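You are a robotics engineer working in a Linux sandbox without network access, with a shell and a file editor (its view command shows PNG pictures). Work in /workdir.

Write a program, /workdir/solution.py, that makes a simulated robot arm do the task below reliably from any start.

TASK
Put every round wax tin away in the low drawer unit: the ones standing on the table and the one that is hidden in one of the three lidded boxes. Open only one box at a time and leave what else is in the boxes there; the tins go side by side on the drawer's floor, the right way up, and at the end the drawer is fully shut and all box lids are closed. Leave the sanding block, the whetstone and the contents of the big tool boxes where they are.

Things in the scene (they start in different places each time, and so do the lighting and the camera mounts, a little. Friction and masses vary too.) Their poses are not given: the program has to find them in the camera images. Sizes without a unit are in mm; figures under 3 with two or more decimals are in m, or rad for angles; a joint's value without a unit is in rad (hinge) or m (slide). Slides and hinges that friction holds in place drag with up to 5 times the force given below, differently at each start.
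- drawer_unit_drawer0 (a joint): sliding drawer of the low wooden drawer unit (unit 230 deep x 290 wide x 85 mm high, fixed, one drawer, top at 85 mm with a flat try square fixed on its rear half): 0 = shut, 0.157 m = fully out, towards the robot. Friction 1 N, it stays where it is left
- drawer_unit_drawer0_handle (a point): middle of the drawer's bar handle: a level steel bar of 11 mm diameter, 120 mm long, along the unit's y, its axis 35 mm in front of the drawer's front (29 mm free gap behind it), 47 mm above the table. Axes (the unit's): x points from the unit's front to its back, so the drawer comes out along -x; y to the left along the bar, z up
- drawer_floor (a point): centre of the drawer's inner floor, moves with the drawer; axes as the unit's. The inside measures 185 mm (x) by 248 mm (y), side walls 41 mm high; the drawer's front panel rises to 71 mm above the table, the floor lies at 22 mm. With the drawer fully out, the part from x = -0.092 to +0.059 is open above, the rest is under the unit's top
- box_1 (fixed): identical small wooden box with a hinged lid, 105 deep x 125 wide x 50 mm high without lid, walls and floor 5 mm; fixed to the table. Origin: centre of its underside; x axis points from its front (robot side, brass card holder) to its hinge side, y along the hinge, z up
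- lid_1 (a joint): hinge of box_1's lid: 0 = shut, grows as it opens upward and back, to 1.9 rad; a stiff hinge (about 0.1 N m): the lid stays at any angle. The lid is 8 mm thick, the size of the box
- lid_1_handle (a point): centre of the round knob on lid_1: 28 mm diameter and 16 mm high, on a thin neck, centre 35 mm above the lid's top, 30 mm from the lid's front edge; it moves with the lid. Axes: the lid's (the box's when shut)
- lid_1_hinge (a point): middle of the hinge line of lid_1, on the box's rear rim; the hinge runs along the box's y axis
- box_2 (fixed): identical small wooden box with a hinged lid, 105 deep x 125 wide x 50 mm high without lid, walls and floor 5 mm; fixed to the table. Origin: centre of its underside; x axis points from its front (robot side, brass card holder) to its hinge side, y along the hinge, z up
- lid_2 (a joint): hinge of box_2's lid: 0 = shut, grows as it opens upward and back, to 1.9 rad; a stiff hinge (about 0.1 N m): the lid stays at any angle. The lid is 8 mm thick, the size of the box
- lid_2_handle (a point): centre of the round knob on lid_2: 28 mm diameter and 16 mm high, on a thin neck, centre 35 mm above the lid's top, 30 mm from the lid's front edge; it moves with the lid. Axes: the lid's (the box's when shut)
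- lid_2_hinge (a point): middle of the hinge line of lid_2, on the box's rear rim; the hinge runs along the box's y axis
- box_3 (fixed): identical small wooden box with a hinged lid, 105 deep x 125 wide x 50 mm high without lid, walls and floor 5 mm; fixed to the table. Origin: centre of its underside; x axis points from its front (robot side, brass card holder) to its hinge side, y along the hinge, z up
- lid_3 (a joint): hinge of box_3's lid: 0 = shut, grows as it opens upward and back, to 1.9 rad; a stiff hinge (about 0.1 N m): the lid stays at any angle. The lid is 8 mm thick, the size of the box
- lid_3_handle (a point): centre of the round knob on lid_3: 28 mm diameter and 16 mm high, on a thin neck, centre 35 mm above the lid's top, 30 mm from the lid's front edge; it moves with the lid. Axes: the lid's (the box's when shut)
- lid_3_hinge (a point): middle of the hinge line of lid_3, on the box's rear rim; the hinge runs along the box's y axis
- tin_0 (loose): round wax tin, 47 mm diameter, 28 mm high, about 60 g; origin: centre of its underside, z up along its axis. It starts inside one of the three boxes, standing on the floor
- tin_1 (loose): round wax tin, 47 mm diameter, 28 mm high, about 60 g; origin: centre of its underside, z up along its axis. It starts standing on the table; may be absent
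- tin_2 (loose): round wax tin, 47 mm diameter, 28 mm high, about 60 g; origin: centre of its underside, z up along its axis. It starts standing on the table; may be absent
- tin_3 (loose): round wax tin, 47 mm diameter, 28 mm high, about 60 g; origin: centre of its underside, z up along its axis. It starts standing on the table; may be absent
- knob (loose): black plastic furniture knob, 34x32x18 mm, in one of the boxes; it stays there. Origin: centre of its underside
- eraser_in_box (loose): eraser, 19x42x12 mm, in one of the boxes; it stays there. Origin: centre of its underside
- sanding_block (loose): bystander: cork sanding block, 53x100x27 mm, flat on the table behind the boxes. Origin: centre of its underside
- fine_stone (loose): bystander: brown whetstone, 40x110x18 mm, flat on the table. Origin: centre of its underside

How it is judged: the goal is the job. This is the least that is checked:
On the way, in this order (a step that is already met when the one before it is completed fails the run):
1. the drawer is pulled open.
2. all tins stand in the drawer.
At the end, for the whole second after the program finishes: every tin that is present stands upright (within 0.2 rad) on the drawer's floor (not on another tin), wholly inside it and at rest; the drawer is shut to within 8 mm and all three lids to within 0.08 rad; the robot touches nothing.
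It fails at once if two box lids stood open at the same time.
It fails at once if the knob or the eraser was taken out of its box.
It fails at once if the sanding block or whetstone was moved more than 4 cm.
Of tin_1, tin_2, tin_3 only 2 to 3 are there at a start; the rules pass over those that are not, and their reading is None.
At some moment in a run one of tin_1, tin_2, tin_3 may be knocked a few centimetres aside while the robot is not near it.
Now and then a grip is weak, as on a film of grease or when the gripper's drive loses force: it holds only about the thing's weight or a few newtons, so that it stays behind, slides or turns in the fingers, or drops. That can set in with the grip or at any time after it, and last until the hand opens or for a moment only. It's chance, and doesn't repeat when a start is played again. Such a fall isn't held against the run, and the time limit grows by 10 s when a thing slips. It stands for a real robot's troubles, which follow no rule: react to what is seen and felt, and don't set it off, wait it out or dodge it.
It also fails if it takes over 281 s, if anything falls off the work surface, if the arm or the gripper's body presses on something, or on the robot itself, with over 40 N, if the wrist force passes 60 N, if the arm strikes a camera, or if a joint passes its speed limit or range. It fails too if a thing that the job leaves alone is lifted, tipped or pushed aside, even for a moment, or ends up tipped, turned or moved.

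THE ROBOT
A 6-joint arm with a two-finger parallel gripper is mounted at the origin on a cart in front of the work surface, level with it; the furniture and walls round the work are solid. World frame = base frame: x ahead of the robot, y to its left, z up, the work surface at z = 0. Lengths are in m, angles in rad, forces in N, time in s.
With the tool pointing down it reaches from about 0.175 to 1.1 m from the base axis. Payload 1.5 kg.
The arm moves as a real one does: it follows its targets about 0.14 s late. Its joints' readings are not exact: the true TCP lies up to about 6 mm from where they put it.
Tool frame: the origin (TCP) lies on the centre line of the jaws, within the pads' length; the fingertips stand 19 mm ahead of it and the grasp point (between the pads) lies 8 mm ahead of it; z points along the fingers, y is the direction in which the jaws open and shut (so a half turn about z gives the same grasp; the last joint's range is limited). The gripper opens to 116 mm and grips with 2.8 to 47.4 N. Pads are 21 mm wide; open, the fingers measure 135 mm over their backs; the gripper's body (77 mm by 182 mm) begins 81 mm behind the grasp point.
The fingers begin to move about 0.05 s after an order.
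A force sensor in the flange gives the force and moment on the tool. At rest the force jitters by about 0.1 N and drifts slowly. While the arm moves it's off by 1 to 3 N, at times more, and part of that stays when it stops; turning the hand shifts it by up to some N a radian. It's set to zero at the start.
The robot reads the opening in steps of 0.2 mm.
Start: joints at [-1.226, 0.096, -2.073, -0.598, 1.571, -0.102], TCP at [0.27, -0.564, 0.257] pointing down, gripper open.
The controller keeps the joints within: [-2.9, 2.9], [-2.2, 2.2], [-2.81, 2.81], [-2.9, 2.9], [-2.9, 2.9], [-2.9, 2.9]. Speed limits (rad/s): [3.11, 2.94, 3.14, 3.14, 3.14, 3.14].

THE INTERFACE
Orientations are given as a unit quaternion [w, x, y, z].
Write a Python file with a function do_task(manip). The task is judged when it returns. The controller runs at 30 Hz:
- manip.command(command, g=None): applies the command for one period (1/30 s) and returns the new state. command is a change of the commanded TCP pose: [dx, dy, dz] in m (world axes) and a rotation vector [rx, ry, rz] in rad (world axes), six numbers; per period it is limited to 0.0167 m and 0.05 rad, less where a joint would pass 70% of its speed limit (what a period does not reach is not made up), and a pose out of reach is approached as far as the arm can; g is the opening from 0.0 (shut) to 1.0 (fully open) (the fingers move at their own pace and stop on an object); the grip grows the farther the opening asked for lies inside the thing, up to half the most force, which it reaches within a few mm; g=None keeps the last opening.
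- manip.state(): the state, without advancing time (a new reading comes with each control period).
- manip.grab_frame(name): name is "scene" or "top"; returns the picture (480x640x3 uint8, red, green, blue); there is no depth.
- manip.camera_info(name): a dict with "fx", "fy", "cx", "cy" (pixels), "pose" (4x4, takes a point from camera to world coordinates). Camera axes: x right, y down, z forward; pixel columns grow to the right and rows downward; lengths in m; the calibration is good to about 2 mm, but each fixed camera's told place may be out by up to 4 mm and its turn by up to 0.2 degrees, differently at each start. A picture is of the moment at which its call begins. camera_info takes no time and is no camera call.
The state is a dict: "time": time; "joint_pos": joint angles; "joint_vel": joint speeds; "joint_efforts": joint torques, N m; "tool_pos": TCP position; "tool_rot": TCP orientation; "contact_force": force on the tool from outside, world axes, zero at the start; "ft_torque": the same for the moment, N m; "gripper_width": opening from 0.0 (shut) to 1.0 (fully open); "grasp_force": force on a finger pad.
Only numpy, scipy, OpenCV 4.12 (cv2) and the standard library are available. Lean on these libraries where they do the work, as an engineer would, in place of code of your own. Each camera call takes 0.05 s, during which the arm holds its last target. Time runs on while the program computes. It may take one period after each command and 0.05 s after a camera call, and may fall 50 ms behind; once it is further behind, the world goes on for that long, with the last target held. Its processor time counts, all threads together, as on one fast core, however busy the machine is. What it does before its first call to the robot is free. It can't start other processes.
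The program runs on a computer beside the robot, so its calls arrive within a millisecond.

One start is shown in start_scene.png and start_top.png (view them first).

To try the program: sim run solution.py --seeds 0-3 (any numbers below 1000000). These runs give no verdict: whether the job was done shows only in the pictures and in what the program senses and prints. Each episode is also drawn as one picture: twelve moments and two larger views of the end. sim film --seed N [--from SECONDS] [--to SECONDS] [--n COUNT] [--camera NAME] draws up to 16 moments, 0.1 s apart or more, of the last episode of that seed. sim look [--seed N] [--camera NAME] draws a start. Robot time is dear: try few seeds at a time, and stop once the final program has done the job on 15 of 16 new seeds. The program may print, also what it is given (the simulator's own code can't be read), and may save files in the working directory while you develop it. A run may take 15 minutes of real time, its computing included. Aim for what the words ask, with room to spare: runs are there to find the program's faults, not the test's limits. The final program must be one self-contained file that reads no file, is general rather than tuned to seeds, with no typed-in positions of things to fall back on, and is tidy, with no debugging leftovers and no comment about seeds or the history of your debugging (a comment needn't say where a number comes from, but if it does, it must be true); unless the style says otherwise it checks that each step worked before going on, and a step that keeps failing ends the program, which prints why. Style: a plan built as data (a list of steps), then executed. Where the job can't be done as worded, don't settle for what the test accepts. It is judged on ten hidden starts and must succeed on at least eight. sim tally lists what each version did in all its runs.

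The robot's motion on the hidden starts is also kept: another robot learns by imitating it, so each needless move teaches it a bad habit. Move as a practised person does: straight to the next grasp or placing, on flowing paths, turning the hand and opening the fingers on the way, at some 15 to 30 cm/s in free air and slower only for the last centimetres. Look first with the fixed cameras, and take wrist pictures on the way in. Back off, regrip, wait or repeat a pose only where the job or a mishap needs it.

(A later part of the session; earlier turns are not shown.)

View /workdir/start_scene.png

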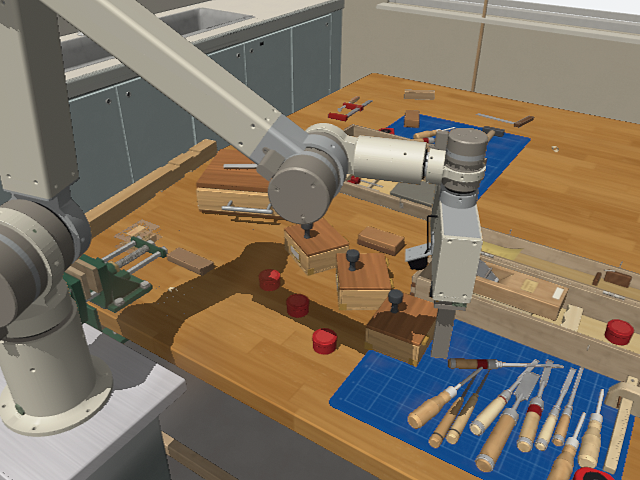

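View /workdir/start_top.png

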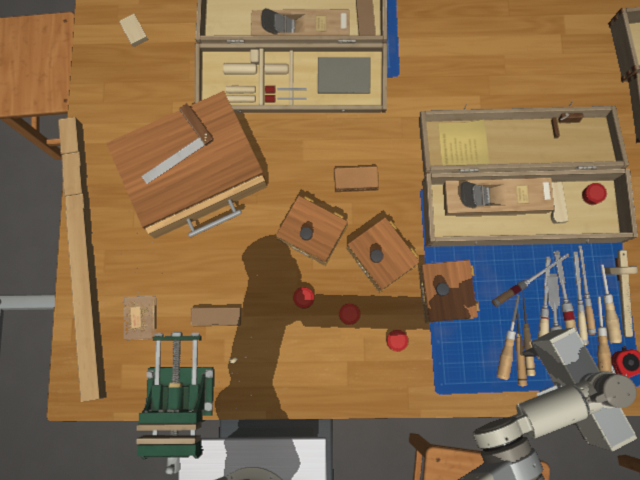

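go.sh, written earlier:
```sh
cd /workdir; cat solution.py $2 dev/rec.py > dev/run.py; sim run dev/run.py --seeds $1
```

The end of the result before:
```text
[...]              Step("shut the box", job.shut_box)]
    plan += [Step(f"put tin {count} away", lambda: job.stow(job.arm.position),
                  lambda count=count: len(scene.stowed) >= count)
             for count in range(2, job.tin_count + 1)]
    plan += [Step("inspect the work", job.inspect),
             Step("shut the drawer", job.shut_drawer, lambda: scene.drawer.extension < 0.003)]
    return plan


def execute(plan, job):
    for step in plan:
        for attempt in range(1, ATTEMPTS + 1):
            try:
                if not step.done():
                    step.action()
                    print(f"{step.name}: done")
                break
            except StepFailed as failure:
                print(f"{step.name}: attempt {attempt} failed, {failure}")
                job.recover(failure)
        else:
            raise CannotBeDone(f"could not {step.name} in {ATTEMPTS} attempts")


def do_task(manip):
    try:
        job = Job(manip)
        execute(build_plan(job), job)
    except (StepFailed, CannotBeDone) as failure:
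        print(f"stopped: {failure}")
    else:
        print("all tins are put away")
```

View /workdir/pics/film_42_8.png

View /workdir/pics/film_42_9.png

```bash
cd /workdir; cat dev/log.py dev/inj.py dev/go.sh dev/tr.py dev/fr.py dev/ed.py; sim tally | tail -30
```

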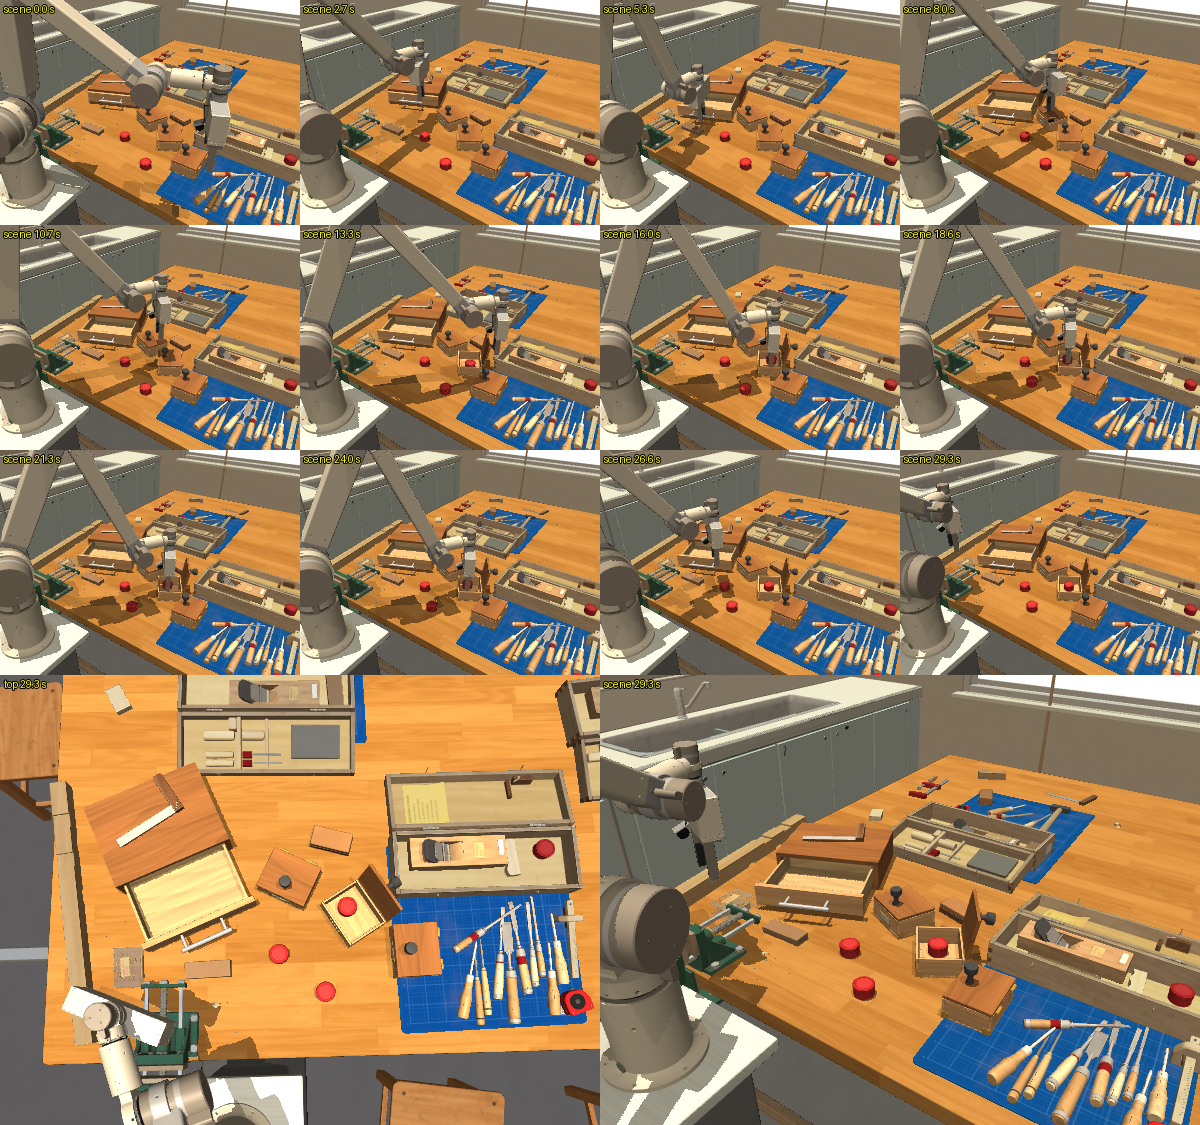

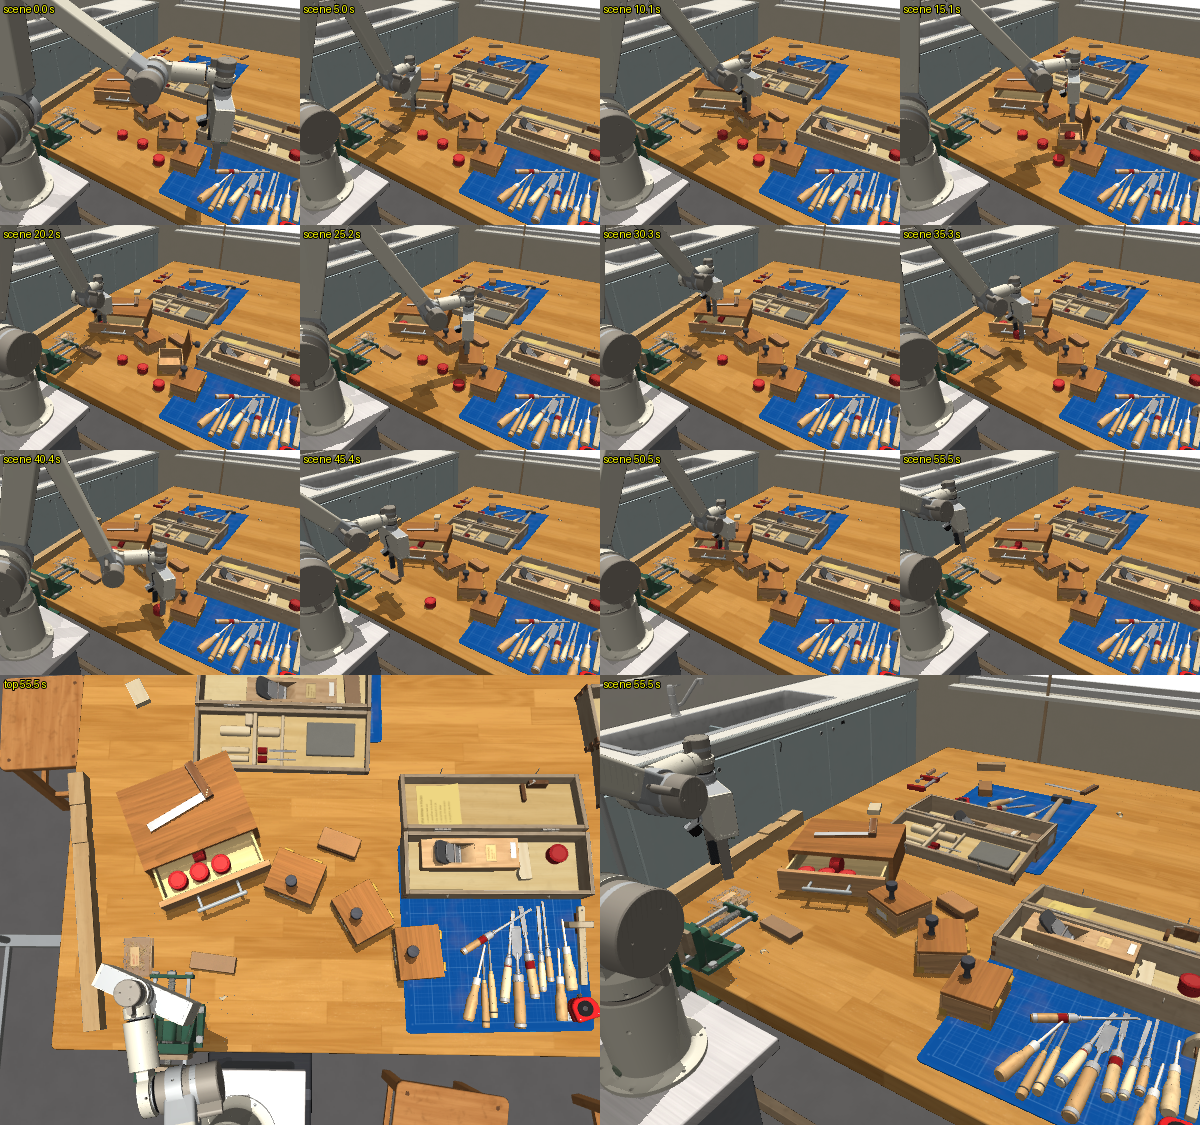

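```text

_lo=Arm.learn_offset
def _l(s,p,d):
    r=(s.position-p)@d; _lo(s,p,d); print('   resid %.1f offset'%(r*1000),s.offset*1000)
Arm.learn_offset=_l
_cg=choose_grasp
def choose_grasp(p,o,y,**k):
    r=_cg(p,o,y,**k); print('   grasp',p,'turn %.2f open %.3f'%(r[0]-y,r[1])); return r
_us=Scene.update_stowed
def _u(s,top):
    old=s.stowed; _us(s,top)
    for t in s.stowed:
        o=min(old,key=lambda o:level_distance(o.centre,t.centre)) if old else t
        print('   stowed',s.drawer.floor.to_local(t.centre)[:2]*1000,'err',(s.drawer.floor.to_local(t.centre)-s.drawer.floor.to_local(o.centre))[:2]*1000,round(fit_tin([top],t,s.stowed)[1],2))
Scene.update_stowed=_u
_pl=Job.place
def _p(s,spot,room,hold):
    print('   spot',spot,'room %.1f ext %.1f'%(room*1000,s.scene.drawer.extension*1000),'hold',hold*1000,'grip %.1f tilt %.2f'%(s.arm.state['grasp_force'],s.arm.target[4])); _pl(s,spot,room,hold)
Job.place=_p
_ul=Scene.update_lids
def _ul2(s,p,within=0.5):
    a=[b.angle for b in s.boxes]; r=_ul(s,p,within)
    if max(a+[b.angle for b in s.boxes])>0.025: print('   lids',[(round(float(x),2),round(b.angle,2) if b in r else None,'crowded'*b.crowded) for x,b in zip(a,s.boxes)])
    return r
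Scene.update_lids=_ul2
_od=Job.open_drawer
def _o(s):
    print('   snags',np.array(s.scene.drawer.snags([b.walls for b in s.scene.boxes]))*1000); _od(s); print('   ext %.1f'%(s.scene.drawer.extension*1000))
Job.open_drawer=_o

# dev only: fake slips by overriding the finger command during chosen grips
_step=Arm.step; _J=dict(kind=None,t=0,n={},plan=None)
def _inj(s,pose=None,opening=None,steer=False):
    m=s.manip
    if not hasattr(m,'orig'):
        m.orig=m.command; rng=np.random.default_rng(int(m.name[-9:-4])+SALT)
        def cmd(c,g=None):
            w=g*116; kind='tin' if 42.5<w<47 else 'knob' if 27<w<27.5 else 'bar' if 10<w<11 else None
            if kind!=_J['kind']:
                _J.update(kind=kind,t=0,plan=None)
                if kind and sum(_J['n'].values())<5 and not _J.get('last') and rng.random()<PROB[kind]:
                    _J['plan']=rng.uniform(*dict(tin=(0.3,2.6),knob=(0.4,2.0),bar=(0.3,1.0))[kind])
                if kind: _J['last']=False
            _J['t']+=1/30
            if _J['plan'] and _J['t']>_J['plan']:
                if not _J['last']: _J['last']=True; _J['n'][kind]=_J['n'].get(kind,0)+1; _J['t0']=_J['t']; print('   INJECT',kind,m.m.state()['tool_pos'])
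                if _J['t']-_J['t0']<dict(tin=0.2,knob=0.35,bar=0.3)[kind]: g=g+dict(tin=2.5,knob=1.1,bar=25)[kind]/116
            return m.orig(c,g)
        m.command=cmd
    _step(s,pose,opening,steer)
Arm.step=_inj
cd /workdir; cat solution.py $2 dev/rec.py > dev/run.py; sim run dev/run.py --seeds $1
import pickle,sys,numpy as np
np.set_printoptions(precision=1,suppress=True,linewidth=200,floatmode='fixed')
from common import rec; r=rec(sys.argv[1])
t0,t1=float(sys.argv[2]),float(sys.argv[3]); k=int(sys.argv[4]) if len(sys.argv)>4 else 1
p=r['S'][0][2]['tool_pos'].copy()
for i,(c,g,s) in enumerate(r['S']):
    p=p+c[:3]
    if t0<=s['time']<=t1 and i%k==0: print('%.2f'%s['time'],p*1000,(s['tool_pos']-p)*1000,s['contact_force'],None if g is None else round(g*116,1),'%.1f %.1f'%(s['gripper_width']*116,s['grasp_force']))
import pickle,sys,cv2,numpy as np
from common import rec; r=rec(sys.argv[1])
cam=sys.argv[2]; t0=float(sys.argv[3]) if len(sys.argv)>3 else -1; t1=float(sys.argv[4]) if len(sys.argv)>4 else 1e9
F=[(t,f) for t,n,f in r['F'] if n==cam and t0<=t<=t1][:20]
o=[]
sc=1.4 if len(F)>6 else 2
for t,f in F:
    c=f[130:390,150:490] if cam=='scene' else f[120:380,150:490]
    c=cv2.resize(np.ascontiguousarray(c[...,::-1]),None,fx=sc,fy=sc,interpolation=cv2.INTER_CUBIC)
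    cv2.putText(c,'%.1f'%t,(5,25),0,0.8,(255,255,255),2); o.append(c)
n=4 if len(F)>6 else 3
while len(o)%n: o.append(o[0]*0)
cv2.imwrite(f'/workdir/pics/f_{cam}.png',np.vstack([np.hstack(o[i:i+n]) for i in range(0,len(o),n)]))
s=open('/workdir/solution.py').read()
def sub(a,b,new):
    global s
    i=s.index(a); j=s.index(b,i); s=s[:i]+new+s[j:]
def rep(a,b):
    global s
    assert s.count(a)==1,(a,s.count(a)); s=s.replace(a,b)
def save(): open('/workdir/solution.py','w').write(s)
version 1, dev/probe.py: 12 runs, on seeds 0-11; peak wrist force 0 N, highest fall 0 mm, largest shift of a thing to be left alone 0 mm
version 2, dev/run.py: 1 runs, on seeds 0; peak wrist force 47 N, highest fall 0 mm, largest shift of a thing to be left alone 0 mm
version 3, dev/run.py: 1 runs, on seeds 1; peak wrist force 51 N, highest fall 0 mm, largest shift of a thing to be left alone 0 mm
version 4, dev/run.py: 2 runs, on seeds 2-3; peak wrist force 62 N, highest fall 0 mm, largest shift of a thing to be left alone 0 mm
version 5, dev/run.py: 2 runs, on seeds 3,142; peak wrist force 47 N, highest fall 0 mm, largest shift of a thing to be left alone 0 mm
version 6, dev/run.py: 2 runs, on seeds 2-3; peak wrist force 33 N, highest fall 0 mm, largest shift of a thing to be left alone 0 mm
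version 7, dev/run.py: 4 runs, on seeds 3-6; peak wrist force 29 N, highest fall 0 mm, largest shift of a thing to be left alone 0 mm
version 8, dev/run.py: 3 runs, on seeds 113,127,129; peak wrist force 40 N, highest fall 0 mm, largest shift of a thing to be left alone 0 mm
version 9, dev/run.py: 3 runs, on seeds 121,127,150; peak wrist force 61 N, highest fall 0 mm, largest shift of a thing to be left alone 0 mm
version 10, dev/run.py: 4 runs, on seeds 147-150; peak wrist force 36 N, highest fall 0 mm, largest shift of a thing to be left alone 0 mm
version 11, dev/run.py: 4 runs, on seeds 7-10; peak wrist force 74 N, highest fall 69 mm, largest shift of a thing to be left alone 0 mm
version 12, dev/run.py: 4 runs, on seeds 8-11; peak wrist force 62 N, highest fall 104 mm, largest shift of a thing to be left alone 0 mm
The program as it stands hasn't run.
```

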